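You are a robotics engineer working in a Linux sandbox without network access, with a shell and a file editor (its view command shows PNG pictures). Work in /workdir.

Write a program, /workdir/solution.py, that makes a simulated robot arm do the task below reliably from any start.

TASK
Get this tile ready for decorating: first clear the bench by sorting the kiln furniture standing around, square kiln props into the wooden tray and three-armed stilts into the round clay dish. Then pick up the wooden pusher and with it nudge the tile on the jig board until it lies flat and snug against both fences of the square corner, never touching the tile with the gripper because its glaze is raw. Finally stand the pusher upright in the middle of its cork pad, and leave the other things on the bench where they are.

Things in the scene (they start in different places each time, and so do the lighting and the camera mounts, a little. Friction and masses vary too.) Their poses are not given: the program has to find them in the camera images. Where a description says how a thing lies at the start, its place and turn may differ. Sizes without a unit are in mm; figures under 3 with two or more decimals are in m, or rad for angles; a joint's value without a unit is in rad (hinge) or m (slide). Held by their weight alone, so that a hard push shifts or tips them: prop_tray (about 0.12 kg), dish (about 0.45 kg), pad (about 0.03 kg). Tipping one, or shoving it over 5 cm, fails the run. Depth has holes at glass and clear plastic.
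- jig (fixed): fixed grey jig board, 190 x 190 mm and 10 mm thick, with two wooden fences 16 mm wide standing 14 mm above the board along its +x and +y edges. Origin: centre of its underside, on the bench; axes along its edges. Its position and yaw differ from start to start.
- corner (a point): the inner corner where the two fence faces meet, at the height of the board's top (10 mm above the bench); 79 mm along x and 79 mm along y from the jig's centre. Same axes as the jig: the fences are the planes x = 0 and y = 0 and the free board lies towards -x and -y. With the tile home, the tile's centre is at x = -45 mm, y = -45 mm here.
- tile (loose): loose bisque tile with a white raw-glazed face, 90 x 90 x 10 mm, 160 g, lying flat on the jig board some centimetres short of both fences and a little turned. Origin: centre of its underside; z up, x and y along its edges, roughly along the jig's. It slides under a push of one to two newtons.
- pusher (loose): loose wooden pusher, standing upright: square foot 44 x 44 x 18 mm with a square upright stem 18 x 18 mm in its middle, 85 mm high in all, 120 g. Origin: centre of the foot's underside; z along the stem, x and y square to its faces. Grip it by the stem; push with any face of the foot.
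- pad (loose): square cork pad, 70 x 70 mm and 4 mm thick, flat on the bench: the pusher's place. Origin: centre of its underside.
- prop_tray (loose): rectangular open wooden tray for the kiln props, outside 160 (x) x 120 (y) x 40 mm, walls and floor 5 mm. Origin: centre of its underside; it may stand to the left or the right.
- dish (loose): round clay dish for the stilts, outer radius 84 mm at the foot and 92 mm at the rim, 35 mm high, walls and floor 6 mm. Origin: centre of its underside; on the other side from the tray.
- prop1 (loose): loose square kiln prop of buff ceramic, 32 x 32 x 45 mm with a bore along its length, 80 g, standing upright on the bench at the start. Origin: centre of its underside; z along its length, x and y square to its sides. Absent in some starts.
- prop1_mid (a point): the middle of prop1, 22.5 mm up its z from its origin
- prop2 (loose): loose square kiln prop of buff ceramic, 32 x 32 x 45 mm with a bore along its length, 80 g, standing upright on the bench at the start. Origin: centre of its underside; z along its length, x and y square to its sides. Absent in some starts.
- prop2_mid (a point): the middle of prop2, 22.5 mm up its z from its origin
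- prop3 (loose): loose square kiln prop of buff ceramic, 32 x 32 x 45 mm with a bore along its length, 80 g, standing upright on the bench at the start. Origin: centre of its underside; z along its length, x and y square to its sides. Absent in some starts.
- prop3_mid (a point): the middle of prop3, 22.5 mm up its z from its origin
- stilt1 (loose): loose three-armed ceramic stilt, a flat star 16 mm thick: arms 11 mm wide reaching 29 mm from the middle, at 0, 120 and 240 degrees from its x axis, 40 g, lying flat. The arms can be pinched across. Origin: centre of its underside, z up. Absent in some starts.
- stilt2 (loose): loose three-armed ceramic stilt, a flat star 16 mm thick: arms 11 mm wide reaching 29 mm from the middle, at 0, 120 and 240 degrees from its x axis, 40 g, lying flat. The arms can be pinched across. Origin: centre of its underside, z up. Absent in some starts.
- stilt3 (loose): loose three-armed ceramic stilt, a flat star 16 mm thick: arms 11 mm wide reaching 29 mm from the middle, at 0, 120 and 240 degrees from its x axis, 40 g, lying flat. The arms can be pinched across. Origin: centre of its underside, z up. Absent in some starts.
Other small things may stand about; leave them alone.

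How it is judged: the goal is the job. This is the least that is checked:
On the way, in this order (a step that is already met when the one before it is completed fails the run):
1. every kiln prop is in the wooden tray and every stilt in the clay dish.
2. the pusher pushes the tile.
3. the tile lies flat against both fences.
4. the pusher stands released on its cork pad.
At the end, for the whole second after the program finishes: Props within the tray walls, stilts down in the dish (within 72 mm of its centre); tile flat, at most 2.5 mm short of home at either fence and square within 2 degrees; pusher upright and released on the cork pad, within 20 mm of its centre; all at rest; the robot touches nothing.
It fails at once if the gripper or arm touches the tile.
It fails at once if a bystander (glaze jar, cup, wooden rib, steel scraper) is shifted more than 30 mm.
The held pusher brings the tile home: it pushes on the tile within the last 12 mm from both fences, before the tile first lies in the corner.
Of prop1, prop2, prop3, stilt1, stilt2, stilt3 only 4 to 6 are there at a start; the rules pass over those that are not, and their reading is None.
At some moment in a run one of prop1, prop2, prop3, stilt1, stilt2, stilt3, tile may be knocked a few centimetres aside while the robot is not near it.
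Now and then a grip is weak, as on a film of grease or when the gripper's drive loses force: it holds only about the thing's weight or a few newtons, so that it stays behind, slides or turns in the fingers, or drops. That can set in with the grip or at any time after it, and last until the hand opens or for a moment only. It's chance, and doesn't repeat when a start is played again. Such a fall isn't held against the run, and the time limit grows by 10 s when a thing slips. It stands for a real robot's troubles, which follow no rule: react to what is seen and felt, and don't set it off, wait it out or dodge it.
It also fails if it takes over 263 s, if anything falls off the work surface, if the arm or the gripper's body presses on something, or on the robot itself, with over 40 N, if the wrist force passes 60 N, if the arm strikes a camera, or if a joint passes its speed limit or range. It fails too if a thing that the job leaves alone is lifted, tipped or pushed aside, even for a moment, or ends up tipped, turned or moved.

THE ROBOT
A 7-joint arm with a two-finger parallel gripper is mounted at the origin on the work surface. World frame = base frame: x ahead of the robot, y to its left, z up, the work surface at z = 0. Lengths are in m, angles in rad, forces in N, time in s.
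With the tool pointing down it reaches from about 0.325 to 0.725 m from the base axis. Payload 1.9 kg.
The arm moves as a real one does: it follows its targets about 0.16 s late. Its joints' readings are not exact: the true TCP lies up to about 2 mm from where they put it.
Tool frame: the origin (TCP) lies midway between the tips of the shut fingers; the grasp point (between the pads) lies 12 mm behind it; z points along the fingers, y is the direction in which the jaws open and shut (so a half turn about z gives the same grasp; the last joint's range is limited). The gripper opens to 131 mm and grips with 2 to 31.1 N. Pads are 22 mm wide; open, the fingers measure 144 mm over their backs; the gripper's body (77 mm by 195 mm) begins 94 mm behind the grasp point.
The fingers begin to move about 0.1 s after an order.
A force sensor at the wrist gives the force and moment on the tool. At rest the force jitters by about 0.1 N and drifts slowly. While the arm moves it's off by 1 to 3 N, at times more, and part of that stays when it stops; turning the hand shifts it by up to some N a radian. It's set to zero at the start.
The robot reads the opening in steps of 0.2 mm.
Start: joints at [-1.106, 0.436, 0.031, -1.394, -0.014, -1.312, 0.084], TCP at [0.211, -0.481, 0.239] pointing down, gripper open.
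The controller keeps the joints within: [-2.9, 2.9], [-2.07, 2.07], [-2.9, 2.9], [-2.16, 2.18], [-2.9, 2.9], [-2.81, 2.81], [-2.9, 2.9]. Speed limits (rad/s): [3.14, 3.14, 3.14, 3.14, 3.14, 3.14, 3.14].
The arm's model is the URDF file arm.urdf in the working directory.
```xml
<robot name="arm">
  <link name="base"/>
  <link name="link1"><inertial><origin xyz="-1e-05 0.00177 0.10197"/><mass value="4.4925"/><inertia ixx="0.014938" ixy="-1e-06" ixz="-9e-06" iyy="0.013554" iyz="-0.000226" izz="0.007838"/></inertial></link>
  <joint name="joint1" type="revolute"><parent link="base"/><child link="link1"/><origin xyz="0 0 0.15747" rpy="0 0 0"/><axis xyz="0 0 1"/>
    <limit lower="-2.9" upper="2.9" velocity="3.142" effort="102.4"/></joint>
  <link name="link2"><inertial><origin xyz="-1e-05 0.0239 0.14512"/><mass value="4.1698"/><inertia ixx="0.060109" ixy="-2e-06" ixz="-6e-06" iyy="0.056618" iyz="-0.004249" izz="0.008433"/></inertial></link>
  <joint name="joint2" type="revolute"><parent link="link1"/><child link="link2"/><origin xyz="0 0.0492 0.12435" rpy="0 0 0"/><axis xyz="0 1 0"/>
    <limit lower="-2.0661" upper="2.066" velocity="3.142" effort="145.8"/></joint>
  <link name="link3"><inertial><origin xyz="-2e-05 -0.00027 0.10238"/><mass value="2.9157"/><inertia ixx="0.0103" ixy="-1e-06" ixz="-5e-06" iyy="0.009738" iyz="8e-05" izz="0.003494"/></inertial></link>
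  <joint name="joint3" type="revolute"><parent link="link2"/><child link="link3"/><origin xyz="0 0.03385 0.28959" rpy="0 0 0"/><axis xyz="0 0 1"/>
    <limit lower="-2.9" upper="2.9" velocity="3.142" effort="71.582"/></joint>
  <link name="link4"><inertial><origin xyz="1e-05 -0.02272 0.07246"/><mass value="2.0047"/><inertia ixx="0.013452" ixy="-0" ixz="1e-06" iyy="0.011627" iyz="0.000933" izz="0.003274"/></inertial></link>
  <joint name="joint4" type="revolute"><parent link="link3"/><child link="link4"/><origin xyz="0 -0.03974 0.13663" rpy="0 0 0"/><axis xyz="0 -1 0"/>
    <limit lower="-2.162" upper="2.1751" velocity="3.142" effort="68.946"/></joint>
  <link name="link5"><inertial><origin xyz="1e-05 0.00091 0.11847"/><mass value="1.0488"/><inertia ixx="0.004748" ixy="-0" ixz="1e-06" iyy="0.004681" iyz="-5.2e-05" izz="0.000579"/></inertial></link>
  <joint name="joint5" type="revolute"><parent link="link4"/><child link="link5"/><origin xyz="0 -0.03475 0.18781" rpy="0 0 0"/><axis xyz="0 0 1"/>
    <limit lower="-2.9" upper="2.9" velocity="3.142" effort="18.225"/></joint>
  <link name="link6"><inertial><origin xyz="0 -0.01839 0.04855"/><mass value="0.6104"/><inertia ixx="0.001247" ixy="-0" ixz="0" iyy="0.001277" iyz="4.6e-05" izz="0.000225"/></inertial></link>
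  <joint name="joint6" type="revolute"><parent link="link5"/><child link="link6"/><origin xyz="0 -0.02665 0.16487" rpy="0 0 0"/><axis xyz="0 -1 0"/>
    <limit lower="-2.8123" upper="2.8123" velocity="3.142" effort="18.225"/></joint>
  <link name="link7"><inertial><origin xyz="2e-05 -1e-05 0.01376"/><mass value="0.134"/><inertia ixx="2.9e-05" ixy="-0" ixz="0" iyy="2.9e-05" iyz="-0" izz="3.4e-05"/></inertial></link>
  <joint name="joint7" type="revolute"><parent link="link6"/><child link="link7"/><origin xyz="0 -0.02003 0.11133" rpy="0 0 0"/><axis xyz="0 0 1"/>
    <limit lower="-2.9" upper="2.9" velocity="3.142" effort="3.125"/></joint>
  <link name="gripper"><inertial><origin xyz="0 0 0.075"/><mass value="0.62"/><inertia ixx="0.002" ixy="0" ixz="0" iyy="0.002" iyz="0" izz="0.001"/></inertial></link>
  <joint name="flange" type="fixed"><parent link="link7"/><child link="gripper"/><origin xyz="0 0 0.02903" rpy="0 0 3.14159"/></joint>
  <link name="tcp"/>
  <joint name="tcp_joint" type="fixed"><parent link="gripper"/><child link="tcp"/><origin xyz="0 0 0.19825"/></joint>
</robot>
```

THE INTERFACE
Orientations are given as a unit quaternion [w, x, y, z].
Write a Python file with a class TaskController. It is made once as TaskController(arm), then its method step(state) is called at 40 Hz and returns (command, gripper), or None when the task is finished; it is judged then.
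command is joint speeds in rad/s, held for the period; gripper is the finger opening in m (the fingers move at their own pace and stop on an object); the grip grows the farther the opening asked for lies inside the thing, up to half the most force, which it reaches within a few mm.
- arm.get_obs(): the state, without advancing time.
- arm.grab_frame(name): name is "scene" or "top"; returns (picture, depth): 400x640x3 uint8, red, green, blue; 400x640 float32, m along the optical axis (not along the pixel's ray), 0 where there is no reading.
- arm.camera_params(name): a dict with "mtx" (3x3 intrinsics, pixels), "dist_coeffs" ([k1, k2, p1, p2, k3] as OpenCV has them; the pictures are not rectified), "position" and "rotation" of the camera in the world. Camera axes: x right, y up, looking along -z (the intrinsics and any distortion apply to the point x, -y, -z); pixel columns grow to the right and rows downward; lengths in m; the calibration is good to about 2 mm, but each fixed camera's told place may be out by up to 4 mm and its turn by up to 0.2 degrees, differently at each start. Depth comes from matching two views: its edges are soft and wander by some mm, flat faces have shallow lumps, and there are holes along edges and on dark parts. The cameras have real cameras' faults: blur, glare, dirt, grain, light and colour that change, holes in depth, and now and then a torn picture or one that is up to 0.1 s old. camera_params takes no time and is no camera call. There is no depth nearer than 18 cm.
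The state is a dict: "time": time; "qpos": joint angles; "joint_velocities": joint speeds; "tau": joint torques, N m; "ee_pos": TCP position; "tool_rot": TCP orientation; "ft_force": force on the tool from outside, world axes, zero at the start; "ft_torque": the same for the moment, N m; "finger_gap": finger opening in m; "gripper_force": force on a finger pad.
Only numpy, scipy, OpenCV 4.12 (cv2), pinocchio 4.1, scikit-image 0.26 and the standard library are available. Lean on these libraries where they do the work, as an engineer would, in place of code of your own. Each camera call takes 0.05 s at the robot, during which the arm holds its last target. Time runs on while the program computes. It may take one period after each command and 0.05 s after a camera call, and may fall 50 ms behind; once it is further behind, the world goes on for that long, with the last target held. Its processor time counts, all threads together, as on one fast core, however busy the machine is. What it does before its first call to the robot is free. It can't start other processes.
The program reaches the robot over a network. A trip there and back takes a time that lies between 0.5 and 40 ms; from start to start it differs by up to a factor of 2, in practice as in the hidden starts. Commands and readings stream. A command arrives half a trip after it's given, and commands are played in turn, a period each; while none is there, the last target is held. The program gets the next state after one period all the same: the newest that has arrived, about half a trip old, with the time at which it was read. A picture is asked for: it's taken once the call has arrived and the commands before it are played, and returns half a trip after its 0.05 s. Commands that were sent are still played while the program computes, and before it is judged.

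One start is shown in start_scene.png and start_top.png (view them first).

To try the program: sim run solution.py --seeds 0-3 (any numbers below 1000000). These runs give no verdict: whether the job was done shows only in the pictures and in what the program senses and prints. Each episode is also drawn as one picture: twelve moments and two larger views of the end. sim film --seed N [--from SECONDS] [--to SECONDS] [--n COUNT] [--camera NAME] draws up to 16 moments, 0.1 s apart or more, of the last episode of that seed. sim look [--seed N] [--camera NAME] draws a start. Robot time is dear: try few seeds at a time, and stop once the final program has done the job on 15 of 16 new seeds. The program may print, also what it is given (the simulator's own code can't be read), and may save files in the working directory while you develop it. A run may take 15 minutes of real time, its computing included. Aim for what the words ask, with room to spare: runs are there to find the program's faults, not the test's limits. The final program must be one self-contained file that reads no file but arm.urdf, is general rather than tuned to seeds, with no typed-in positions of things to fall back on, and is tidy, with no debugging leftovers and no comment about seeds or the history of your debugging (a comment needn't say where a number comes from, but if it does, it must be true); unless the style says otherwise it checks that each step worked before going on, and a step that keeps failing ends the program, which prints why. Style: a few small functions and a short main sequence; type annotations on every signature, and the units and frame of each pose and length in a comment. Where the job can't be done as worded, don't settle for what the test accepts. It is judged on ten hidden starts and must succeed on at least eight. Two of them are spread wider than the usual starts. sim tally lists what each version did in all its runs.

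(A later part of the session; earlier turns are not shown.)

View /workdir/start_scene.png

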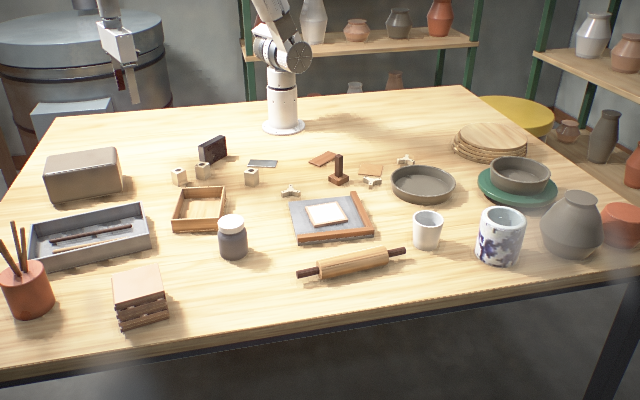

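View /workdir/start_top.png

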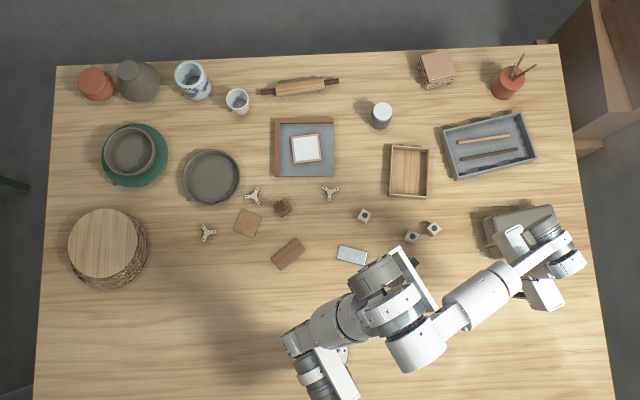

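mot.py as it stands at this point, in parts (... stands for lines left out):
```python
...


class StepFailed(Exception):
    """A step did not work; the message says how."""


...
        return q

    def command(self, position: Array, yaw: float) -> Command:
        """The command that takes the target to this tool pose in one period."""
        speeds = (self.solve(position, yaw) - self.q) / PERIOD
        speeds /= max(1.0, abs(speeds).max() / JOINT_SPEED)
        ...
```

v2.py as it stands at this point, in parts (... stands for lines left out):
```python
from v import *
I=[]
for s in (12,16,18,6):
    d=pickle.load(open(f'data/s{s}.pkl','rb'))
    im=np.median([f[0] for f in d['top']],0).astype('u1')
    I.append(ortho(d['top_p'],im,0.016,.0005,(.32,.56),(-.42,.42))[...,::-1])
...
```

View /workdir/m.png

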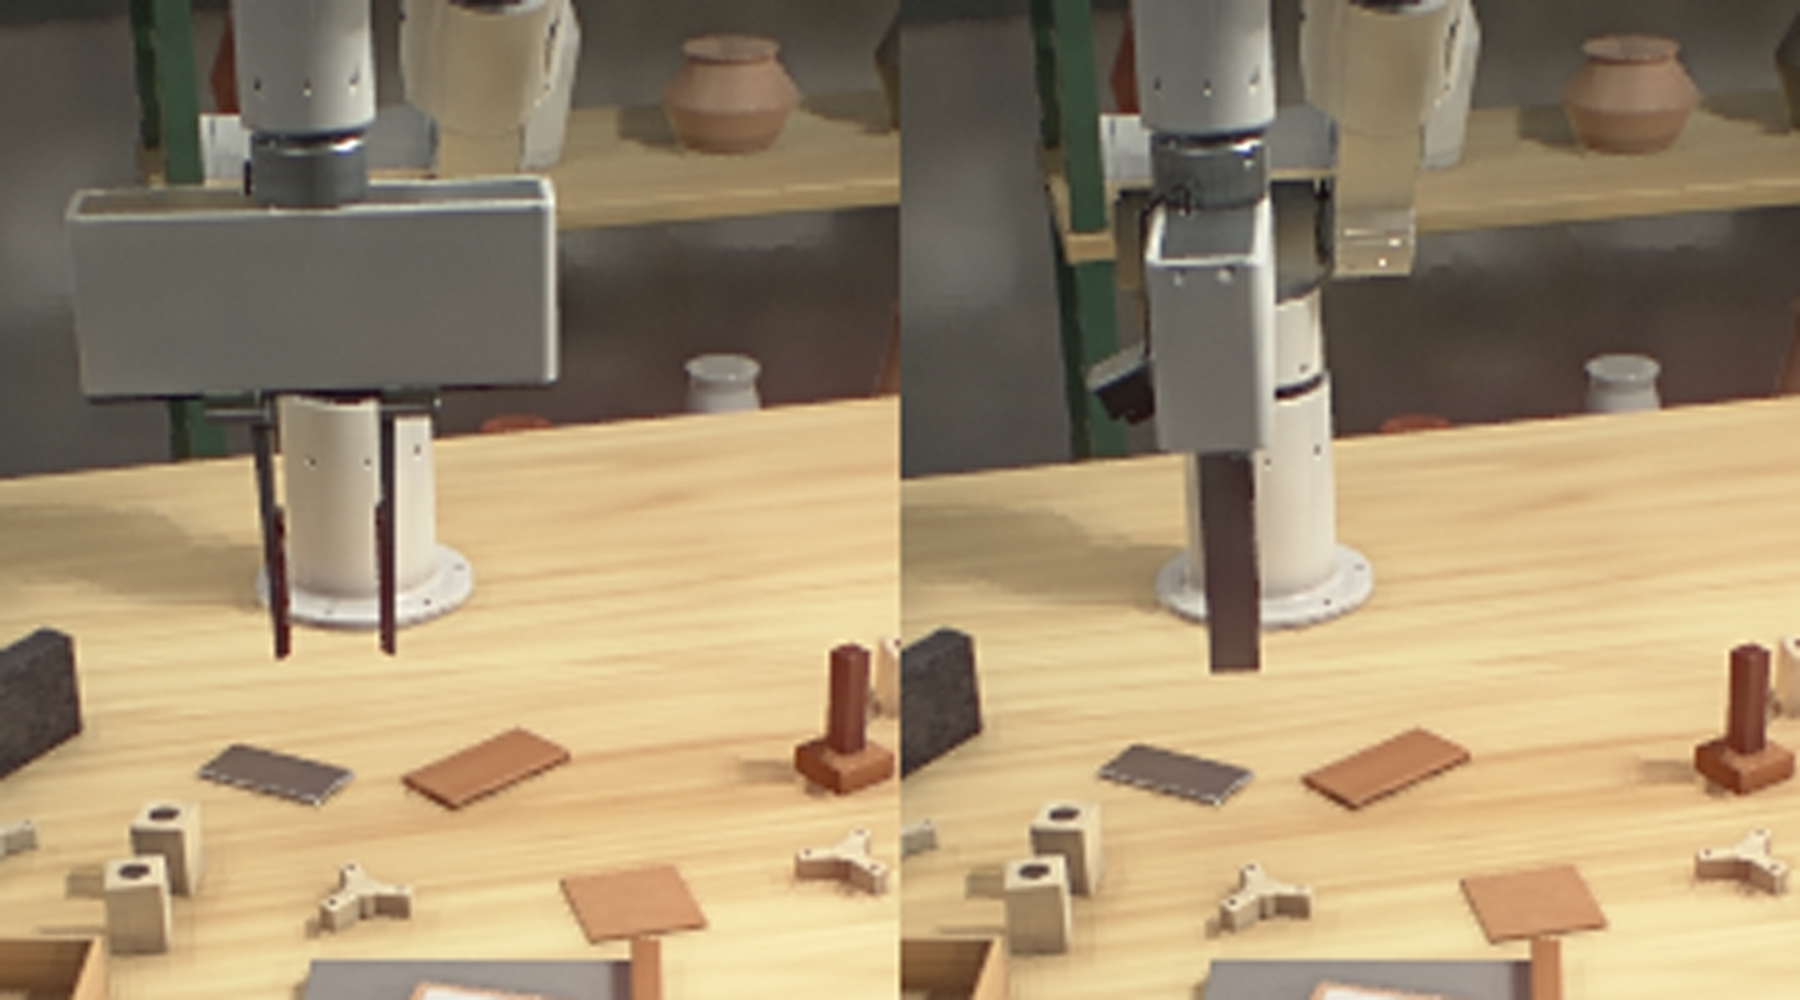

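```bash
cd /workdir; cat > solution.py <<'E'
"""Sort the kiln furniture, push the tile into the jig's corner and stand the pusher on its pad.

Things are found by matching wire frames of their known shapes to the edges in both cameras' pictures.
The arm looks at the bench afresh after every job, so whatever was knocked or dropped is taken up where it lies.
Lengths are in m, angles in rad, forces in N; the world frame is the robot's base frame.
"""
from __future__ import annotations

from dataclasses import dataclass, replace
from itertools import product
from typing import Any, Callable, Generator

import cv2
import numpy as np
import pinocchio as pin
from scipy import ndimage
from scipy.spatial.transform import Rotation

Array = np.ndarray
Command = tuple[Array, float]              # joint speeds (rad/s), finger opening (m)
Motion = Generator[Command, None, Any]     # yields one command per period

cv2.setNumThreads(1)


class StepFailed(Exception):
    """A step did not work; the message says how."""


# ------------------------------------------------------------------------------------------------ shapes
# Outlines are counter-clockwise polygons (n, 2). Lengths are in m, in the thing's own frame.

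def rect(length: float, width: float) -> Array:
    """Outline of a centred rectangle, length (m) along x and width (m) along y."""
    return np.array([[1, -1], [1, 1], [-1, 1], [-1, -1]]) * [length / 2, width / 2]


def circle(radius: float, corners: int = 72) -> Array:
    """Outline of a centred circle; radius in m."""
    angles = np.arange(corners) * 2 * np.pi / corners
    return radius * np.c_[np.cos(angles), np.sin(angles)]


def turn(points: Array, yaw: float) -> Array:
    """Plane points (..., 2) turned by yaw (rad) about the origin."""
    c, s = np.cos(yaw), np.sin(yaw)
    return np.asarray(points) @ np.array([[c, s], [-s, c]])


def nearest_turn(yaw: float, reference: float, period: float) -> float:
    """The angle that equals yaw up to whole periods and lies nearest the reference; all in rad."""
    return reference + (yaw - reference + period / 2) % period - period / 2


def bearing(point: Array) -> float:
    """Direction (rad) of a point from the origin, seen from above."""
    return float(np.arctan2(point[1], point[0]))


def edge(start: Array, end: Array, facing: Array = (0, 0, 1)) -> Array:
    """Samples of a straight edge as rows of point (m), unit tangent and normal of the face it bounds."""
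    span = np.subtract(end, start)
    length = np.linalg.norm(span)
    count = max(1, round(length / 0.004))
    return np.array([[*(start + span * (k + 0.5) / count), *(span / length), *facing] for k in range(count)])


def ring(outline: Array, z: float) -> Array:
    """Edges of an upward face at height z (m)."""
    return np.vstack([edge([*a, z], [*b, z]) for a, b in zip(outline, np.roll(outline, -1, 0))])


def walls(outline: Array, foot: float, top: float | None = None) -> Array:
    """Bottom edges of the side faces at height foot (m) and, if top (m) is given, their upright edges."""
    edges = []
    for a, b in zip(outline, np.roll(outline, -1, 0)):
        facing = np.array([b[1] - a[1], a[0] - b[0], 0]) / np.linalg.norm(b - a)
        edges.append(edge([*a, foot], [*b, foot], facing))
        if top is not None:
            edges += [edge([*p, foot], [*p, top], facing)[::2] for p in (a, b)]
    return np.vstack(edges)


def block(outline: Array, foot: float, top: float) -> Array:
    """Edges of an upright prism between two heights (m)."""
    return np.vstack([ring(outline, top), walls(outline, foot, top)])


@dataclass(frozen=True, eq=False)
class Grip:
    point: Array     # TCP (m) in the thing's frame
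    yaw: float       # the tool's x axis (rad) in the thing's frame
    width: float     # of the thing between the pads (m)


@dataclass(frozen=True, eq=False)
class Shape:
    name: str
    layers: list[tuple[Array, float]]    # outline and height (m) of each upward face, the footprint first
    edges: Array                         # wire frame, rows as from edge()
    face_z: float                        # height (m) of the edges that the rough search looks for
    period: float                        # turn (rad) after which it looks the same
    rise: tuple[float, float]            # bounds (m) on the height that depth may read at its middle
    grips: tuple[Grip, ...] = ()

    @property
    def radius(self) -> float:
        """Reach (m) of the footprint from the origin."""
        return float(np.linalg.norm(self.layers[0][0], axis=1).max())

    @property
    def height(self) -> float:
        """Height (m) of the top above the underside."""
        return max(z for _, z in self.layers)


def cross_grips(z: float, length: float, width: float) -> tuple[Grip, ...]:
    """Both grips across an upright box of length by width (m), with the finger tips at height z (m)."""
    return Grip(np.array([0, 0, z]), 0.0, width), Grip(np.array([0, 0, z]), np.pi / 2, length)


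ARMS = np.arange(3) * 2 * np.pi / 3
STAR = np.vstack([turn(rect(0.019, 0.011)[[3, 0, 1, 2]] + [0.0195, 0], yaw) for yaw in ARMS])
FENCES = np.array([[79, -95], [95, -95], [95, 95], [-95, 95], [-95, 79], [79, 79]]) / 1000
PROP_END, PROP_SIDE, FOOT, STEM = rect(0.032, 0.032), rect(0.045, 0.032), rect(0.044, 0.044), rect(0.018, 0.018)
TILE_FACE, PAD_FACE = rect(0.09, 0.09), rect(0.07, 0.07)

PROP = Shape("prop", [(PROP_END, 0.045)], np.vstack([block(PROP_END, 0, 0.045), ring(circle(0.0085, 24), 0.045)]),
             0.045, np.pi / 2, (0.018, 0.075), cross_grips(0.018, 0.032, 0.032))
FALLEN_PROP = Shape("fallen prop", [(PROP_SIDE, 0.032)], block(PROP_SIDE, 0, 0.032),
                    0.032, np.pi, (0.017, 0.055), cross_grips(0.009, 0.045, 0.032))
STILT = Shape("stilt", [(STAR, 0.016)], ring(STAR, 0.016), 0.016, 2 * np.pi / 3, (-0.01, 0.05),
              tuple(Grip(np.r_[turn([0.022, 0], yaw), 0.004], yaw, 0.011) for yaw in ARMS))
PUSHER = Shape("pusher", [(FOOT, 0.018), (STEM, 0.085)], np.vstack([block(FOOT, 0, 0.018), block(STEM, 0.018, 0.085)]),
               0.018, np.pi / 2, (0.03, 0.12), cross_grips(0.025, 0.018, 0.018))
PAD = Shape("pad", [(PAD_FACE, 0.004)], ring(PAD_FACE, 0.004), 0.004, np.pi / 2, (-0.02, 0.018))
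TILE = Shape("tile", [(TILE_FACE, 0.01)], np.vstack([ring(TILE_FACE, 0.01), ring(rect(0.08, 0.08), 0.01)]),
             0.01, np.pi / 2, (0.0, 0.12))
JIG = Shape("jig", [(rect(0.19, 0.19), 0.01), (FENCES, 0.024)],
            np.vstack([ring(FENCES, 0.024), edge([-0.095, 0.079, 0.01], [-0.095, -0.095, 0.01]),
                       edge([-0.095, -0.095, 0.01], [0.079, -0.095, 0.01])]), 0.018, 2 * np.pi, (0.0, 0.05))
TRAY = Shape("tray", [(rect(0.16, 0.12), 0.04), (rect(0.15, 0.11), 0.005)],
             np.vstack([block(rect(0.16, 0.12), 0, 0.04), ring(rect(0.15, 0.11), 0.04)]), 0.04, np.pi, (-0.02, 0.02))
DISH = Shape("dish", [(circle(0.092), 0.035), (circle(0.078), 0.006)],
             np.vstack([ring(circle(0.092), 0.035), ring(circle(0.086), 0.035), walls(circle(0.084), 0)]),
             0.035, 0.0, (-0.02, 0.02))
TILE_HOME = np.array([0.034, 0.034])    # centre of the seated tile (m) in the jig's frame


@dataclass(frozen=True, eq=False)
class Thing:
    shape: Shape
    xy: Array             # origin (m), world frame
    yaw: float            # rad about the world's z
    z: float = 0.0        # height (m) of the underside
    score: float = 0.0    # how well the pictures bear it out, at most 1

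    def to_world(self, points: Array) -> Array:
        """Plane points (m) from the thing's frame into the world frame."""
        return self.xy + turn(points, self.yaw)

    def to_own(self, points: Array) -> Array:
        """Plane points (m) from the world frame into the thing's frame."""
        return turn(points - self.xy, -self.yaw)

    def depth_of(self, xy: Array, layer: int = 0) -> float:
        """How far (m) a world point lies inside one of the thing's outlines; negative outside."""
        return cv2.pointPolygonTest(np.float32(self.shape.layers[layer][0] * 1000), tuple(self.to_own(xy) * 1000), True) / 1000


# ------------------------------------------------------------------------------------------------ vision
AREA_LOW, AREA_HIGH = np.array([0.16, -0.54]), np.array([0.82, 0.54])    # mapped bench, world xy (m)
CELL = 0.002                                                             # m per cell of the maps
GRID = np.stack(np.meshgrid(*[np.arange(a, b, CELL) for a, b in zip(AREA_LOW, AREA_HIGH)], indexing="ij"), -1)
MAP_SIZE = GRID.shape[:2]
FRAMES = 7     # per camera and look
ZOOM = 2       # pictures are enlarged by this before edges are taken
COLOUR_AXES = np.array([[1 / 3, 1 / 3, 1 / 3], [2, -2, 0], [0.75, 0.75, -1.5]])    # brightness, red, yellow


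def cells(points: Array) -> tuple[Array, Array]:
    """Map indices of world points (..., 2) in m."""
    index = np.clip(np.rint((points - AREA_LOW) / CELL).astype(int), 0, np.subtract(MAP_SIZE, 1))
    return index[..., 0], index[..., 1]


def paint(heights: Array, things: list[Thing]) -> Array:
    """A copy of a height map (m) with the things' upward faces drawn in, in the order given."""
    heights = heights.copy()
    for thing in things:
        for outline, z in thing.shape.layers:
            cv2.fillPoly(heights, [np.int32(np.c_[cells(thing.to_world(outline))[::-1]])], thing.z + z)
    return heights


def distances(blocked: Array) -> Array:
    """Map of the distance (m) to the nearest blocked cell; negative inside."""
    outside, inside = (cv2.distanceTransform(np.uint8(mask), cv2.DIST_L2, 5) for mask in (~blocked, blocked))
    return (outside - inside) * CELL


def away_from(things: list[Thing], margin: float) -> Array:
    """Mask of the cells that lie more than margin (m) from all the things."""
    return distances(paint(np.zeros(MAP_SIZE), things) > 0) > margin


def edge_field(colour: Array) -> Array:
    """Cosine and sine of twice the gradient's direction, scaled by its strength among its neighbours."""
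    gx, gy = cv2.Scharr(colour, -1, 1, 0, scale=1 / 32), cv2.Scharr(colour, -1, 0, 1, scale=1 / 32)
    xx, yy, xy = (cv2.transform(a * b, np.ones((1, 3))) for a, b in ((gx, gx), (gy, gy), (gx, gy)))
    scale = xx + yy + 0.5 * cv2.blur(xx + yy, (13, 13)) + 0.006 ** 2
    return np.dstack([(xx - yy) / scale, 2 * xy / scale])


class View:
    """What one camera shows, averaged over several frames. Its told place is corrected by shift (world xy, m)."""

    def __init__(self, arm: Any, name: str, shift: Array) -> None:
        params = arm.camera_params(name)
        self.lens = params["mtx"], params["dist_coeffs"]
        self.position = params["position"] + np.r_[shift, 0]    # world frame (m)
        self.axes = Rotation.from_quat(params["rotation"], scalar_first=True).as_matrix() * [1, -1, -1]
        zoom = np.array([[ZOOM, 0, (ZOOM - 1) / 2], [0, ZOOM, (ZOOM - 1) / 2], [0, 0, 1]])
        self.matrix = zoom @ params["mtx"] @ self.axes.T
        pictures, self.depths = map(np.array, zip(*[arm.grab_frame(name) for _ in range(FRAMES)]))
        # Leaving out each pixel's extremes removes a torn frame.
        picture = (pictures.sum(0, dtype=np.float32) - pictures.max(0) - pictures.min(0)) / (FRAMES - 2)
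        colour = cv2.transform(np.log(cv2.undistort(picture, *self.lens) + 20), COLOUR_AXES)
        colour[..., 1:] = cv2.GaussianBlur(colour[..., 1:], (0, 0), 0.8)
        self.colour = cv2.resize(colour, None, fx=ZOOM, fy=ZOOM, interpolation=cv2.INTER_CUBIC)
        self.field = edge_field(self.colour)

    def project(self, points: Array) -> Array:
        """Pixels of world points (..., 3) in m."""
        p = (points - self.position) @ self.matrix.T
        return np.float32(p[..., :2] / p[..., 2:])

    def plan(self, z: float) -> Array:
        """The picture as a map of the level plane at height z (m)."""
        plane = np.c_[[0, CELL, 0], [CELL, 0, 0], np.r_[AREA_LOW, z] - self.position]
        return cv2.warpPerspective(self.colour, self.matrix @ plane, MAP_SIZE[::-1],
                                   flags=cv2.INTER_LINEAR | cv2.WARP_INVERSE_MAP, borderMode=cv2.BORDER_REPLICATE)

    def heights(self) -> Array:
        """Map of the height (m) above the bench as depth reads it; NaN where it reads nothing."""
        readings = (self.depths > 0).sum(0)
        v, u = np.nonzero(readings >= 2)
        rays = cv2.undistortPoints(np.float32(np.c_[u, v]), *self.lens)[:, 0]
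        depth = self.depths.sum(0)[v, u] / readings[v, u]
        cloud = (np.c_[rays, np.ones(len(u))] * depth[:, None]) @ self.axes.T + self.position
        cloud = cloud[np.all((cloud[:, :2] > AREA_LOW) & (cloud[:, :2] < AREA_HIGH), 1) & (cloud[:, 2] < 0.25)]
        basis, z = np.c_[cloud[:, :2], np.ones(len(cloud))], cloud[:, 2] - np.median(cloud[:, 2])
        for band in (0.012, 0.008, 0.006):
            flat = abs(z) < band
            z = z - basis @ np.linalg.lstsq(basis[flat], z[flat])[0]
        index = np.ravel_multi_index(cells(cloud[:, :2]), MAP_SIZE)
        total, count = (cv2.GaussianBlur(np.bincount(index, w, GRID.size // 2).reshape(MAP_SIZE), (0, 0), 1.5)
                        for w in (z, np.ones(len(z))))
        return np.where(count > 0.05, total / np.maximum(count, 0.05), np.nan)

    def stains(self) -> Array:
        """Mask of the cells whose hue differs from the bench's: it shows things too flat for depth."""
        hue = cv2.GaussianBlur(self.plan(0.003)[..., 1:], (0, 0), 1)
        bench = ndimage.median_filter(hue[::8, ::8], (13, 13, 1))
        return ndimage.binary_opening(np.linalg.norm(hue - cv2.resize(bench, MAP_SIZE[::-1]), axis=2) > 0.2, iterations=3)

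    def search(self, shape: Shape, z: float, allowed: Array, count: int) -> list[Thing]:
        """The best rough matches of a shape that stands at height z (m) with its origin on an allowed cell."""
        if not allowed.any():
            return []
        half = int(shape.radius / CELL) + 2
        window = tuple(slice(max(i.min() - half, 0), i.max() + half) for i in np.nonzero(allowed))
        field = cv2.split(edge_field(self.plan(z + shape.face_z)[window]))
        edges = shape.edges[(shape.edges[:, 8] > 0) & (abs(shape.edges[:, 2] - shape.face_z) < 0.01)]
        yaws = np.arange(0, max(shape.period, 1e-6), 0.0045 / shape.radius)
        scores = []
        for yaw in yaws:
            index = np.rint(turn(edges[:, :2], yaw) / CELL).astype(int) + half
            angle = -2 * (yaw + np.arctan2(edges[:, 4], edges[:, 3]))
            kernel = np.zeros((2 * half + 1, 2 * half + 1, 2), np.float32)
            np.add.at(kernel, tuple(index.T), np.c_[np.cos(angle), np.sin(angle)] / len(edges))
            scores.append(sum(cv2.filter2D(field[k], -1, kernel[..., k], borderType=cv2.BORDER_CONSTANT) for k in (0, 1)))
        best = np.max(scores, 0) * allowed[window]
        peaks = np.argwhere((best == cv2.dilate(best, np.ones((9, 9)))) & (best > 0))
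        peaks = peaks[np.argsort(-best[tuple(peaks.T)])[:count]]
        return [Thing(shape, GRID[window][i, j], yaws[np.argmax([s[i, j] for s in scores])], z) for i, j in peaks]

    def fit(self, thing: Thing, step: float = 0.002) -> Thing:
        """The pose within about three steps (m) of the given one that lays the wire frame best on the picture."""
        edges = thing.shape.edges
        eye = np.r_[thing.to_own(self.position[:2]), self.position[2] - thing.z]
        edges = edges[np.sum((eye - edges[:, :3]) * edges[:, 6:], 1) > 0]
        for stride in (step, step / 2, step / 6):
            shifts = np.array(list(product(range(-2, 3), range(-2, 3), [0]))) * stride
            tries = []
            for yaw in thing.yaw + np.arange(-2, 3) * stride / thing.shape.radius:
                points = np.c_[thing.xy + turn(edges[:, :2], yaw), edges[:, 2] + thing.z]
                along = self.project(points + 0.005 * np.c_[turn(edges[:, 3:5], yaw), edges[:, 5]]) - self.project(points)
                weight, angle = np.linalg.norm(along, axis=1), 2 * np.arctan2(along[:, 0], -along[:, 1])
                seen = cv2.remap(self.field, self.project(points + shifts[:, None]), None, cv2.INTER_LINEAR)
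                scores = (seen[..., 0] * np.cos(angle) + seen[..., 1] * np.sin(angle)) @ weight / weight.sum()
                tries.append(replace(thing, xy=thing.xy + shifts[scores.argmax(), :2], yaw=yaw, score=scores.max()))
            thing = max(tries, key=lambda t: t.score)
        return thing


class Bench:
    """What is known of the bench; update() brings it up to date while the arm is out of the way."""

    def __init__(self, arm: Any) -> None:
        self.arm = arm
        self.top_shift, self.scene_shift = np.zeros(2), np.zeros(2)    # camera corrections, world xy (m)
        self.fixtures: list[Thing] = []                                # jig, tray, dish, pad
        self.furniture: list[Thing] = []
        self.expected = {TRAY: 0, DISH: 0}    # pieces that belong in each container
        self.released = {TRAY: 0, DISH: 0}    # pieces that the hand has let go of in it

    def update(self) -> None:
        self.top, self.scene = View(self.arm, "top", self.top_shift), View(self.arm, "scene", self.scene_shift)
        self.heights = self.top.heights()
        self.floor = paint(np.zeros(MAP_SIZE), self.fixtures)
        self.fixtures = [self.follow(thing) for thing in self.fixtures] or self.find_fixtures()
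        self.jig, self.tray, self.dish, self.pad = self.fixtures
        self.tile = self.find_tile(self.top)
        self.floor = paint(np.zeros(MAP_SIZE), self.fixtures + [self.tile])
        self.pusher = next(iter(self.find(PUSHER, np.ones(MAP_SIZE, bool), 0.3, 3)), None)
        self.furniture = self.find_furniture()
        unknown = away_from(self.things, 0.014)
        self.stains = distances(self.top.stains() & unknown)
        self.clutter = np.where(unknown & (self.heights > 0.022), self.heights + 0.01, 0)

    @property
    def things(self) -> list[Thing]:
        return self.fixtures + [self.tile] + self.furniture + ([self.pusher] if self.pusher else [])

    def find(self, shape: Shape, allowed: Array, least: float, count: int) -> list[Thing]:
        """Things of one shape on allowed cells that score at least so much, best first, from count tries a camera."""
        rise = cv2.dilate(np.nan_to_num(self.heights, nan=-1), np.ones((3, 3))) - self.floor
        allowed = allowed & ((rise < -0.5) | ((rise > shape.rise[0]) & (rise < shape.rise[1])))
        views = (self.top, self.scene) if shape in (PAD, TRAY) else (self.top,)
        matches = []
        for rough in [thing for view in views for thing in view.search(shape, 0.0, allowed, count)]:
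            above = self.top.fit(self.settle(rough))
            matches.append(replace(above, score=(above.score + self.scene.fit(above, 0.003).score) / 2))
            if shape in (PROP, STILT):    # the side view of these may be hidden
                matches.append(above)
        found = []
        for match in sorted(matches, key=lambda t: -t.score):
            if match.score >= least and all(np.linalg.norm(match.xy - t.xy) > 0.022 for t in found):
                found.append(match)
        return found

    def settle(self, rough: Thing) -> Thing:
        """A match made at bench height, moved up the top camera's ray onto whatever it stands on."""
        z = float(self.floor[cells(rough.xy)])
        z = z if z < 0.03 else 0.005    # a container's wall carries nothing
        return replace(rough, z=z, xy=rough.xy + (self.top.position[:2] - rough.xy) * z / self.top.position[2])

    def follow(self, thing: Thing) -> Thing:
        """A fixture's pose refreshed from the top view, unless that shows it badly."""
        seen = self.top.fit(thing, 0.001)
        return seen if seen.score > 0.45 else thing

    def find_fixtures(self) -> list[Thing]:
        """Jig, tray, dish and pad. The tile, the plainest landmark, first ties the scene camera to the top one."""
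        tile = self.top.fit(self.top.search(TILE, JIG.layers[0][1], np.ones(MAP_SIZE, bool), 1)[0])
        self.scene_shift = self.top_shift + tile.xy - self.scene.fit(tile, 0.006).xy
        self.scene.position[:2] += self.scene_shift - self.top_shift
        allowed, fixtures = np.linalg.norm(GRID - tile.xy, axis=2) < 0.07, []
        for shape, margin in ((JIG, 0.05), (TRAY, 0.08), (DISH, 0.025), (PAD, 0.0)):
            found = self.find(shape, allowed, 0.35, 4)
            if not found:
                raise StepFailed(f"the {shape.name} cannot be seen")
            fixtures.append(found[0])
            allowed = away_from(fixtures, margin) & (np.linalg.norm(GRID, axis=2) < 0.75)
        return fixtures

    def find_tile(self, view: View) -> Thing:
        near_jig = np.linalg.norm(GRID - self.jig.xy, axis=2) < 0.12
        tile = max((view.fit(t) for t in view.search(TILE, JIG.layers[0][1], near_jig, 2)), key=lambda t: t.score)
        if tile.score < 0.4:
            raise StepFailed("the tile cannot be seen")
        return tile

    def find_furniture(self) -> list[Thing]:
        """All props and stilts. Pieces seen before and now missing are looked for as fallen or askew."""
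        pusher = [self.pusher] if self.pusher else []
        furniture = [t for shape in (PROP, STILT) for t in self.find(shape, away_from(pusher, 0.0), 0.45, 6)]
        for container, shape, least in ((self.tray, FALLEN_PROP, 0.3), (self.dish, STILT, 0.36)):
            seen = sum(self.container_for(t) is container for t in furniture)
            self.expected[container.shape] = max(self.expected[container.shape], seen)
            if missing := self.expected[container.shape] - seen:
                furniture += self.find(shape, away_from(furniture + pusher, 0.008) & (self.floor < 0.022), least, 8)[:missing]
        return furniture

    def container_for(self, piece: Thing) -> Thing:
        return self.dish if piece.shape is STILT else self.tray

    def unsorted(self) -> list[Thing]:
        """The pieces that are not in their container."""
        return [t for t in self.furniture if self.container_for(t).depth_of(t.xy, 1) < 0.01]

    def lost(self) -> bool:
        """Whether a piece has been neither seen in its container nor let go of there."""
        return any(max(sum(self.container_for(t) is box for t in self.furniture), self.released[box.shape])
                   < self.expected[box.shape] for box in (self.tray, self.dish))

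    def tile_home(self) -> bool:
        short = TILE_HOME - self.jig.to_own(self.tile.xy)
        return short.max() < 0.0018 and abs(nearest_turn(self.tile.yaw - self.jig.yaw, 0, np.pi / 2)) < np.radians(1.5)

    def pusher_home(self) -> bool:
        return self.pusher is not None and np.linalg.norm(self.pusher.xy - self.pad.xy) < 0.01

    def obstacles(self, without: Thing) -> Array:
        """Height map (m) of everything but one thing."""
        return np.maximum(self.clutter, paint(np.zeros(MAP_SIZE), [t for t in self.things if t is not without]))

    def correct(self, shift: Array) -> None:
        """Move both cameras, and with them all they have seen, by shift (world xy, m)."""
        self.top_shift, self.scene_shift = self.top_shift + shift, self.scene_shift + shift
        self.fixtures = [replace(t, xy=t.xy + shift) for t in self.fixtures]


# ------------------------------------------------------------------------------------------------ planning
PAD_WIDTH, FINGER_THICKNESS = 0.022, 0.0065    # m
BODY_ABOVE_TCP = 0.106                         # m
BODY = np.array(list(product(np.linspace(-0.05, 0.05, 5), np.linspace(-0.098, 0.098, 9))))    # tool xy (m)
PLAY, RELEASE_PLAY = 0.009, 0.005              # between each open pad and the thing (m)
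ROOM = 0.01                                    # clearance (m) beyond which more is of no use
REACH = 0.725                                  # m from the base axis


@dataclass(frozen=True, eq=False)
class Hold:
    """A thing and a grip on it, as a tool pose in the world frame."""
    thing: Thing
    grip: Grip
    merit: float = 0.0    # mainly the clearance (m) round the hand

    @property
    def position(self) -> Array:
        """TCP (m)."""
        return np.r_[self.thing.to_world(self.grip.point[:2]), self.thing.z + self.grip.point[2]]

    @property
    def yaw(self) -> float:
        """Of the tool's x axis (rad)."""
        return self.thing.yaw + self.grip.yaw


def finger_points(width: float, play: float) -> Array:
    """Tool xy (m) of the area the fingers sweep between a grip of this width (m) and this much play (m)."""
    across = np.linspace(width / 2, width / 2 + play + FINGER_THICKNESS, 5)
    return np.array(list(product(np.linspace(-PAD_WIDTH / 2, PAD_WIDTH / 2, 5), np.r_[across, -across])))


def with_wrist_centred(hold: Hold) -> Hold:
    """The same hold, half a turn round if that brings the last joint nearer the middle of its range."""
    yaw = nearest_turn(hold.yaw, bearing(hold.position), np.pi)
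    return replace(hold, grip=replace(hold.grip, yaw=yaw - hold.thing.yaw))


def plan_holds(bench: Bench, thing: Thing, play: float = PLAY) -> list[Hold]:
    """Every grip on a thing, rated by the room round the fingers, open by play (m), and round the gripper's body."""
    obstacles, tip_z = bench.obstacles(thing), thing.z + thing.shape.grips[0].point[2]
    low, high = distances(obstacles > tip_z - 0.003), distances(obstacles > tip_z + BODY_ABOVE_TCP - 0.005)
    holds = []
    for grip in thing.shape.grips:
        hold = with_wrist_centred(Hold(thing, grip))
        fingers, body = (cells(hold.position[:2] + turn(p, hold.yaw)) for p in (finger_points(grip.width, play), BODY))
        room = min(low[fingers].min(), high[body].min(), ROOM)
        if tip_z < 0.012:
            room += (min(bench.stains[fingers].min(), ROOM) - ROOM) / 2
        if tip_z > bench.tile.z + TILE.height + 0.003 or away_from([bench.tile], 0.004)[fingers].all():
            holds.append(replace(hold, merit=room - 0.0003 * abs(hold.yaw - bearing(hold.position))))
    return holds


def plan_place(bench: Bench, hold: Hold, container: Thing) -> Hold:
    """A free spot on the container's floor for the held thing, filling it from the side nearest the robot."""
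    obstacles, floor = bench.obstacles(hold.thing), container.shape.layers[1][1]
    low = distances(obstacles > floor + 0.003)
    high = distances(obstacles > floor + hold.grip.point[2] + BODY_ABOVE_TCP - 0.005)
    spots = GRID[::2, ::2][paint(np.zeros(MAP_SIZE), [container])[::2, ::2] == floor]
    footprint = ring(hold.thing.shape.layers[0][0], 0)[:, :2]
    fingers, body = (hold.grip.point[:2] + turn(p, hold.grip.yaw) for p in (finger_points(hold.grip.width, RELEASE_PLAY), BODY))
    options = []
    for step in range(24):
        tool_yaw = nearest_turn(container.yaw + step * np.pi / 12, bearing(container.xy), 2 * np.pi)
        if abs(tool_yaw - bearing(container.xy)) < 2.3:
            yaw = tool_yaw - hold.grip.yaw
            room = np.minimum(low[cells(spots[:, None] + turn(np.vstack([footprint, fingers]), yaw))].min(1),
                              high[cells(spots[:, None] + turn(body, yaw))].min(1))
            beyond = np.maximum(np.linalg.norm(spots + turn(hold.grip.point[:2], yaw), axis=1) - REACH, 0)
            merit = np.minimum(room, ROOM) - beyond - 0.03 * np.linalg.norm(spots, axis=1) - 0.0002 * abs(tool_yaw - hold.yaw)
            options.append(Hold(replace(hold.thing, xy=spots[merit.argmax()], yaw=yaw, z=floor), hold.grip, merit.max()))
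    return max(options, key=lambda option: option.merit)


def arc(start: Array, goal: Array, shares: Array) -> Array:
    """Points (m, world frame) at these shares of a way that swings round the base axis."""
    ends = np.array([[np.linalg.norm(p[:2]), bearing(p), p[2]] for p in (start, goal)])
    radius, angle, z = (ends[0] + shares[:, None] * (ends[1] - ends[0])).T
    return np.c_[radius * np.cos(angle), radius * np.sin(angle), z]


def plan_route(bench: Bench, hold: Hold, start: Array, goal: Array) -> list[Array]:
    """TCP waypoints (m, world frame) from above start to above goal: low, and round the front of the jig."""
    lane = np.linalg.norm(bench.jig.xy) - JIG.radius - 0.02
    stops = [start]
    if abs(bearing(goal) - bearing(start)) > 0.3:
        for end in (start, goal):
            if np.linalg.norm(end[:2]) > lane + 0.05:
                stops.append(np.r_[turn([lane, 0], bearing(end)), 0])
    stops.append(goal)
    way = np.vstack([arc(a, b, np.linspace(0, 1, 60)) for a, b in zip(stops, stops[1:])])
    reach = hold.thing.shape.radius + np.linalg.norm(hold.grip.point[:2]) + 0.01
    span = 2 * round(reach / CELL) + 1
    highest = cv2.dilate(bench.obstacles(hold.thing), cv2.getStructuringElement(cv2.MORPH_ELLIPSE, (span, span)))
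    z = highest[cells(way[:, :2])].max() + hold.grip.point[2] + 0.02
    return [np.r_[stop[:2], z] for stop in stops]


# ------------------------------------------------------------------------------------------------ arm
PERIOD = 0.025                                     # s per command
JOINT_SPEED, TURN_SPEED = 2.4, 1.6                 # rad/s: the most for any joint, and the tool about its axis
TRAVEL, CARRY, LIFT, FEEL = 0.55, 0.3, 0.15, 0.025    # TCP speeds, m/s
TRAVEL_Z = 0.17                                    # TCP height (m) for moves with an empty hand
NEAREST = 0.385                                    # m from the base axis; any nearer and the tool has to lean
WRIST_TO_TCP = 0.339                               # m


def tool_rotation(position: Array, yaw: float) -> Array:
    """World rotation of the tool at a TCP position (m): fingers down, x axis at yaw (rad)."""
    lean = max(NEAREST - np.linalg.norm(position[:2]), 0) / WRIST_TO_TCP
    return (Rotation.from_rotvec(np.r_[turn([0, lean], bearing(position)), 0]) * Rotation.from_euler("xz", [np.pi, yaw])).as_matrix()


def progress(duration: float, ramp: float) -> Array:
    """Share of a move done after each period, for a cruise of this duration (s) smoothed over ramp (s)."""
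    speed = np.convolve(np.ones(max(1, round(duration / PERIOD))), np.hanning(round(ramp / PERIOD) + 2)[1:-1])
    return np.cumsum(speed) / speed.sum()


class Robot:
    """Moves of the arm. Positions are TCP positions (m) in the world frame, yaws those of the tool's x axis (rad)."""

    def __init__(self, arm: Any) -> None:
        self.model = pin.buildModelFromUrdf("arm.urdf")
        self.data = self.model.createData()
        self.state = arm.get_obs()
        self.forces = [np.zeros(3)]
        self.opening = self.state["finger_gap"]
        self.held: Hold | None = None
        self.take_bearings()

    def update(self, state: dict[str, Any]) -> None:
        self.state = state
        self.forces = self.forces[-2:] + [state["ft_force"]]

    def take_bearings(self) -> None:
        """Take the readings of the resting arm as its present target."""
        self.q, self.position = np.array(self.state["qpos"]), np.array(self.state["ee_pos"])
        x_axis = Rotation.from_quat(self.state["tool_rot"], scalar_first=True).apply([1, 0, 0])
        self.yaw = nearest_turn(bearing(x_axis), bearing(self.position), 2 * np.pi)

    def solve(self, position: Array, yaw: float) -> Array:
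        """Joint angles (rad) for a tool pose, next to the present ones, with the elbow drawn upright."""
        q, rotation, tcp = self.q.copy(), tool_rotation(position, yaw), self.model.getFrameId("tcp")
        for _ in range(3):
            jacobian = pin.computeFrameJacobian(self.model, self.data, q, tcp, pin.LOCAL_WORLD_ALIGNED)
            pose = pin.updateFramePlacement(self.model, self.data, tcp)
            error = np.r_[position - pose.translation, pin.log3(rotation @ pose.rotation.T), -0.02 * q[2]]
            task = np.vstack([jacobian, np.eye(7)[2]])
            q += np.linalg.solve(task.T @ task + 1e-5 * np.eye(7), task.T @ error)
            q = np.clip(q, self.model.lowerPositionLimit + 0.02, self.model.upperPositionLimit - 0.02)
        return q

    def command(self, position: Array, yaw: float) -> Command:
        """The command that takes the target to this tool pose in one period."""
        if self.held and self.state["finger_gap"] < self.held.grip.width - 0.004:
            name, self.held = self.held.thing.shape.name, None
            raise StepFailed(f"the {name} slipped out of the fingers")
        speeds = (self.solve(position, yaw) - self.q) / PERIOD
        speeds /= max(1.0, abs(speeds).max() / JOINT_SPEED)
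        self.q, self.position, self.yaw = self.q + speeds * PERIOD, position, yaw
        return speeds, self.opening

    def wait(self, seconds: float) -> Motion:
        for _ in range(round(seconds / PERIOD)):
            yield self.command(self.position, self.yaw)

    def swing(self, goal: Array, yaw: float, speed: float) -> Motion:
        """Move round the base axis to a pose, at about this speed (m/s)."""
        start, start_yaw = self.position, self.yaw
        length = np.linalg.norm(np.diff(arc(start, goal, np.linspace(0, 1, 10)), axis=0), axis=1).sum()
        wrist = yaw - start_yaw - bearing(goal) + bearing(start)
        shares = progress(max(length / speed, abs(wrist) / TURN_SPEED), 0.5)
        for share, point in zip(shares, arc(start, goal, shares)):
            yield self.command(point, start_yaw + share * (yaw - start_yaw))

    def line(self, goal: Array, speed: float, stop: Callable[[], bool] = lambda: False) -> Motion:
        """Move straight at this speed (m/s). Returns whether stop() cut the move short."""
        start = self.position
        for share in progress(np.linalg.norm(goal - start) / speed, 0.3):
            if stop():
                return True
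            yield self.command(start + share * (goal - start), self.yaw)
        return False

    def feel(self, legs: list[tuple[Array, float]], limit: float) -> Motion:
        """From rest, move straight through (goal, speed) legs until a force (N) opposes. Returns whether one did."""
        yield from self.wait(0.3)
        rest, span = np.mean(self.forces, 0), legs[-1][0] - self.position
        direction = span / max(np.linalg.norm(span), 1e-9)

        def touched() -> bool:
            return (rest - np.mean(self.forces, 0)) @ direction > limit

        for goal, speed in legs:
            if (yield from self.line(goal, speed, touched)):
                break
        for _ in range(8):    # the arm lags behind its target
            if touched():
                lead = (self.position - self.state["ee_pos"]) @ direction
                for _ in range(2):
                    yield self.command(self.position - direction * lead / 2, self.yaw)
                return True
            yield from self.wait(PERIOD)
        return False

    def lower(self, z: float) -> Motion:
        """Feel straight down to a height (m). Returns how far (m) above it something was met, else 0."""
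        touched = yield from self.feel([(np.r_[self.position[:2], z], FEEL)], 3.5)
        return max(self.position[2] - z, 0.0) if touched else 0.0

    def level(self, z: float, speed: float = LIFT) -> Motion:
        """Move straight up or down to a height (m)."""
        yield from self.line(np.r_[self.position[:2], z], speed)

    def fingers(self, opening: float) -> Motion:
        """Ask for an opening (m) and wait until the fingers have stopped."""
        self.opening = opening
        yield from self.wait(0.25)
        for _ in range(12):
            gap = self.state["finger_gap"]
            yield from self.wait(0.1)
            if abs(self.state["finger_gap"] - gap) < 0.0003:
                return


# ------------------------------------------------------------------------------------------------ steps
PARK_RADIUS, PARK_BEARING = 0.46, 1.5    # m and rad: beside the base, out of the top camera's way
HOVER = 0.003                            # of the pusher's foot above the jig board (m)
STAND_OFF = 0.009                        # between the foot and the tile before a push (m)
SEAT_FORCE = 4.5                         # N: more than the sliding tile resists with
TRIES = 5                                # failures in a row that end the program


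def look(robot: Robot, bench: Bench, side: float | None = None) -> Motion:
    """Let go of anything still held, park on one side (+1 left, -1 right, else the nearer) and look at the bench."""
    if robot.held:
        yield from put_down(robot, bench.floor[cells(robot.position[:2])])
    if robot.position[2] < TRAVEL_Z:
        yield from robot.level(TRAVEL_Z, CARRY)
    angle = np.copysign(PARK_BEARING, side or robot.position[1])
    yield from robot.swing(np.r_[turn([PARK_RADIUS, 0], angle), TRAVEL_Z + 0.03], angle, TRAVEL)
    yield from robot.wait(0.2)
    bench.update()


def grasp(robot: Robot, hold: Hold, play: float = PLAY) -> Motion:
    """Bring the fingers, open by play (m) a side, down round a thing and shut them on it."""
    name, above = hold.thing.shape.name, hold.thing.z + hold.thing.shape.height + 0.008
    robot.opening = hold.grip.width + 2 * play
    if np.linalg.norm(robot.position[:2] - hold.position[:2]) > 0.01:
        yield from robot.swing(np.r_[hold.position[:2], TRAVEL_Z - 0.03], hold.yaw, TRAVEL)
    yield from robot.swing(np.r_[hold.position[:2], above], hold.yaw, LIFT)
    if (yield from robot.lower(hold.position[2])) > 0.006:
        raise StepFailed(f"the fingers met something on the way down to the {name}")
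    yield from robot.fingers(0.0)
    gap = robot.state["finger_gap"]
    if not hold.grip.width - 0.003 < gap < hold.grip.width + 0.014:
        yield from robot.fingers(max(gap, hold.grip.width) + 2 * RELEASE_PLAY)
        raise StepFailed(f"the fingers shut to {gap * 1000:.0f} mm on the {name}")
    robot.held = hold


def release(robot: Robot) -> Motion:
    """Open the fingers a little and draw them clear of the thing."""
    hold, robot.held = robot.held, None
    yield from robot.fingers(robot.state["finger_gap"] + 2 * RELEASE_PLAY)
    yield from robot.level(robot.position[2] - hold.grip.point[2] + hold.thing.shape.height + 0.008)


def put_down(robot: Robot, floor: float) -> Motion:
    """Lower the held thing onto a floor at this height (m) and release it."""
    yield from robot.lower(floor + robot.held.grip.point[2])
    yield from release(robot)


def carry(robot: Robot, bench: Bench, goal: Array, yaw: float) -> Motion:
    """Lift the held thing and bring it to shortly above a TCP position (m, world frame), at a tool yaw (rad)."""
    route = plan_route(bench, robot.held, robot.position, goal)
    wrist_angles = np.linspace(robot.yaw - bearing(robot.position), yaw - bearing(goal), len(route))
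    yield from robot.level(route[0][2], LIFT * 0.7)
    for stop, wrist in zip(route[1:], wrist_angles[1:]):
        yield from robot.swing(stop, wrist + bearing(stop), CARRY)
    yield from robot.feel([(goal + [0, 0, 0.02], 0.06)], 5.0)


def calibrate(robot: Robot, bench: Bench) -> Motion:
    """Centre a prop under the TCP by squeezing it both ways, and move the cameras so that they see it there."""
    play = PLAY + 0.005
    options = [plan_holds(bench, t, play) for t in bench.furniture + [bench.pusher] if t and t.shape in (PROP, PUSHER)]
    holds = max((o for o in options if len(o) == 2), default=None,
                key=lambda o: min(h.merit for h in o) + 0.005 * (o[0].thing.shape is PROP) - 0.005 * abs(o[0].position[1]))
    if not holds:
        raise StepFailed("no prop can be seen")
    for hold in holds:
        yield from grasp(robot, hold, play)
        yield from robot.wait(0.2)
        centre = robot.state["ee_pos"][:2]
        yield from release(robot)
    yield from look(robot, bench)
    shift = min((centre - t.xy for t in bench.things if t.shape is hold.thing.shape), key=np.linalg.norm, default=None)
    if shift is None or np.linalg.norm(shift) > 0.015:
        raise StepFailed(f"the {hold.thing.shape.name} is not where the fingers left it")
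    bench.correct(shift)


def stow(robot: Robot, bench: Bench, attempt: int) -> Motion:
    """Put the piece that is easiest to get at into its container; later attempts also try the other good grips."""
    holds = sorted((h for piece in bench.unsorted() for h in plan_holds(bench, piece)),
                   key=lambda h: -h.merit - 0.03 * h.thing.shape.height)
    if not holds:
        raise StepFailed("a piece lies too near the tile to be gripped")
    holds = [h for h in holds if h.merit > min(holds[0].merit, 0.003) - 1e-9]
    hold = holds[max(attempt - 1, 0) % len(holds)]
    container = bench.container_for(hold.thing)
    place = plan_place(bench, hold, container)
    yield from grasp(robot, hold)
    yield from carry(robot, bench, place.position, place.yaw)
    yield from put_down(robot, place.thing.z)
    bench.released[container.shape] += 1


def push_start(jig: Thing, tile: Thing, axis: int) -> Array:
    """Where the pusher's centre (m, jig frame) starts a push along the jig's x (0) or y (1) axis."""
    start = jig.to_own(tile.xy)
    start[axis] = jig.to_own(tile.to_world(TILE_FACE))[:, axis].min() - FOOT.max() - STAND_OFF
    return start


def push_yaw(jig: Thing, axis: int) -> float:
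    """Tool yaw (rad) that puts a finger behind the stem for a push along one of the jig's axes."""
    return nearest_turn(jig.yaw + (1 - axis) * np.pi / 2, bearing(jig.xy), np.pi)


def push(robot: Robot, jig: Thing, axis: int) -> Motion:
    """Push along one of the jig's axes until the fence is felt, then draw back."""
    start, z = jig.to_own(robot.position[:2]), robot.position[2]
    seated = TILE_HOME[axis] - TILE_FACE.max() - FOOT.max()

    def point(along: float) -> Array:
        return np.r_[jig.to_world(np.where(np.arange(2) == axis, along, start)), z]

    legs = [(point(max(seated - 0.005, start[axis])), 0.02), (point(seated + 0.007), 0.006)]
    touched = yield from robot.feel(legs, SEAT_FORCE)
    reached = jig.to_own(robot.position[:2])[axis]
    yield from robot.line(point(reached - STAND_OFF), 0.04)
    if not touched or reached < seated - 0.008:
        raise StepFailed(f"a push ended {(seated - reached) * 1000:.0f} mm short of the fence" if touched else "no fence was felt")


def seat_tile(robot: Robot, bench: Bench) -> Motion:
    """With the pusher in hand, push the tile to one fence, along it into the corner and once more against the first."""
    jig, z = bench.jig, bench.tile.z + HOVER + robot.held.grip.point[2]
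    start = np.r_[jig.to_world(push_start(jig, bench.tile, 1)), z]
    yield from carry(robot, bench, start, push_yaw(jig, 1))
    for count, axis in enumerate((1, 0, 1)):
        yield from robot.wait(0.2)
        tile = bench.find_tile(View(bench.arm, "scene", bench.scene_shift))
        start = push_start(jig, tile, axis)
        if count == 0:
            yield from robot.line(np.r_[jig.to_world(start), robot.position[2]], 0.08)
            if (yield from robot.lower(z)):
                yield from robot.level(robot.position[2] + HOVER)
        else:
            corner = np.minimum(start, push_start(jig, tile, 1 - axis))
            yield from robot.swing(np.r_[jig.to_world(corner), robot.position[2]], robot.yaw, 0.1)
            yield from robot.swing(robot.position, push_yaw(jig, axis), 0.1)
            yield from robot.line(np.r_[jig.to_world(start), robot.position[2]], 0.1)
        yield from push(robot, jig, axis)


def use_pusher(robot: Robot, bench: Bench) -> Motion:
    """Pick up the pusher, seat the tile unless it is home already, and stand the pusher on its pad."""
    if bench.pusher is None:
        raise StepFailed("the pusher cannot be seen standing upright")
    yield from grasp(robot, max(plan_holds(bench, bench.pusher), key=lambda h: h.merit))
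    trouble = None
    try:
        if not bench.tile_home():
            yield from seat_tile(robot, bench)
    except StepFailed as failure:
        if not robot.held:
            raise
        trouble = failure
    goal = np.r_[bench.pad.xy, PAD.height + robot.held.grip.point[2]]
    yaw = nearest_turn(bench.pad.yaw, (robot.yaw + bearing(goal)) / 2, np.pi / 2)
    yield from carry(robot, bench, goal, yaw)
    yield from put_down(robot, PAD.height)
    if trouble:
        raise trouble


def repeat(robot: Robot, bench: Bench, step: Callable[[int], Motion], left: Callable[[], int], aim: str) -> Motion:
    """Do a step, given the number of failures so far, and look, until nothing is left or it keeps failing."""
    failures = 0
    while before := left():
        try:
            yield from step(failures)
            yield from look(robot, bench)
            if left() >= before:
                raise StepFailed("the cameras show no progress")
            failures = 0
        except StepFailed as failure:
            failures += 1
            print(f"{robot.state['time']:.0f} s, {aim}: {failure}")
            if failures == TRIES:
                raise StepFailed(f"could not {aim}: {failure}") from failure
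            yield from look(robot, bench)


def prepare_tile(robot: Robot, bench: Bench) -> Motion:
    """The whole job."""
    yield from look(robot, bench)
    robot.take_bearings()
    yield from repeat(robot, bench, lambda _: calibrate(robot, bench), lambda: int(not bench.top_shift.any()), "calibrate")
    yield from repeat(robot, bench, lambda n: stow(robot, bench, n), lambda: len(bench.unsorted()), "sort")
    yield from repeat(robot, bench, lambda _: use_pusher(robot, bench),
                      lambda: (not bench.tile_home()) + (not bench.pusher_home()), "push")


class TaskController:
    def __init__(self, arm: Any) -> None:
        self.robot = Robot(arm)
        self.job = prepare_tile(self.robot, Bench(arm))

    def step(self, state: dict[str, Any]) -> Command | None:
        self.robot.update(state)
        try:
            return next(self.job, None)
        except StepFailed as failure:
            print(f"Stopped: {failure}")
            return None
E
cat > t3.py <<'E'
import solution as S
from solution import *
import pickle,time,sys,itertools
from multiprocessing import Pool
class Arm:
    def __init__(s,d): s.d=d; s.it={c:itertools.cycle(d[c]) for c in('top','scene')}
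    def camera_params(s,n): return s.d[n+'_p']
    def grab_frame(s,n): return next(s.it[n])
def draw(b,extra=[]):
    p=b.top.plan(0.01)[...,0]; im=cv2.cvtColor(cv2.normalize(p,None,0,255,cv2.NORM_MINMAX).astype('u1'),cv2.COLOR_GRAY2BGR)
    im[b.stains<0]=(im[b.stains<0]*.5+[0,100,100]).astype('u1'); im[b.clutter>0]=(im[b.clutter>0]*.5+[120,0,0]).astype('u1')
    for L,c in((b.things,(0,0,255)),(extra,(0,255,0))):
      for t in L:
        for o,z in t.shape.layers: cv2.polylines(im,[np.int32(np.c_[cells(t.to_world(o))[::-1]])],True,c)
    return im[::-1,::-1].copy()
def go(s):
    S.FRAMES=5
    d=pickle.load(open(f'data/s{s}.pkl','rb'));b=Bench(Arm(d))
    t0=time.process_time(); b.update(); t1=time.process_time(); b.update(); t2=time.process_time()
    tl=b.jig.to_own(b.tile.xy)-TILE_HOME
    o=f'{s} t{t1-t0:.1f},{t2-t1:.1f} '+' '.join(f'{t.shape.name[:4]}{t.score:.2f}' for t in b.things)+f' tile {(tl*1e3).round()} {np.degrees(nearest_turn(b.tile.yaw-b.jig.yaw,0,np.pi/2)):.0f} jig {np.degrees(nearest_turn(b.jig.yaw,0,6.283)):.0f}'
    st=b.jig.to_world(push_start(b.jig,b.tile,1)); o+=f' room {distances(paint(b.clutter,[b.tray,b.dish])>0)[cells(st)]*1e3-22:.0f} clut {b.clutter[100:,100:440].max():.3f}'
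    im0=list(b.furniture);ex=[];ms=[]
    while b.unsorted():
        h=max((h for p in b.unsorted() for h in plan_holds(b,p)),key=lambda h:h.merit+.03*h.thing.shape.height)
        t0=time.process_time();pl=plan_place(b,h,b.container_for(h.thing));ex.append(pl.thing);ms.append(f'{h.merit*1e3:.0f}/{(pl.merit+.03*np.linalg.norm(pl.thing.xy))*1e3:.0f}')
        b.furniture=[t for t in b.furniture if t is not h.thing]+[pl.thing]
    b.furniture=im0
    im=draw(b,ex);cv2.putText(im,str(s),(5,320),0,1,(0,0,255),2)
    return o+' '+' '.join(ms),im
if __name__=='__main__':
    r=Pool(4).map(go,range(24))
    for x in r: print(x[0])
    I=[x[1] for x in r]
    cv2.imwrite('m.png',np.vstack([np.hstack(I[k:k+4]) for k in range(0,24,4)]))
E
OMP_NUM_THREADS=1 python t3.py
```

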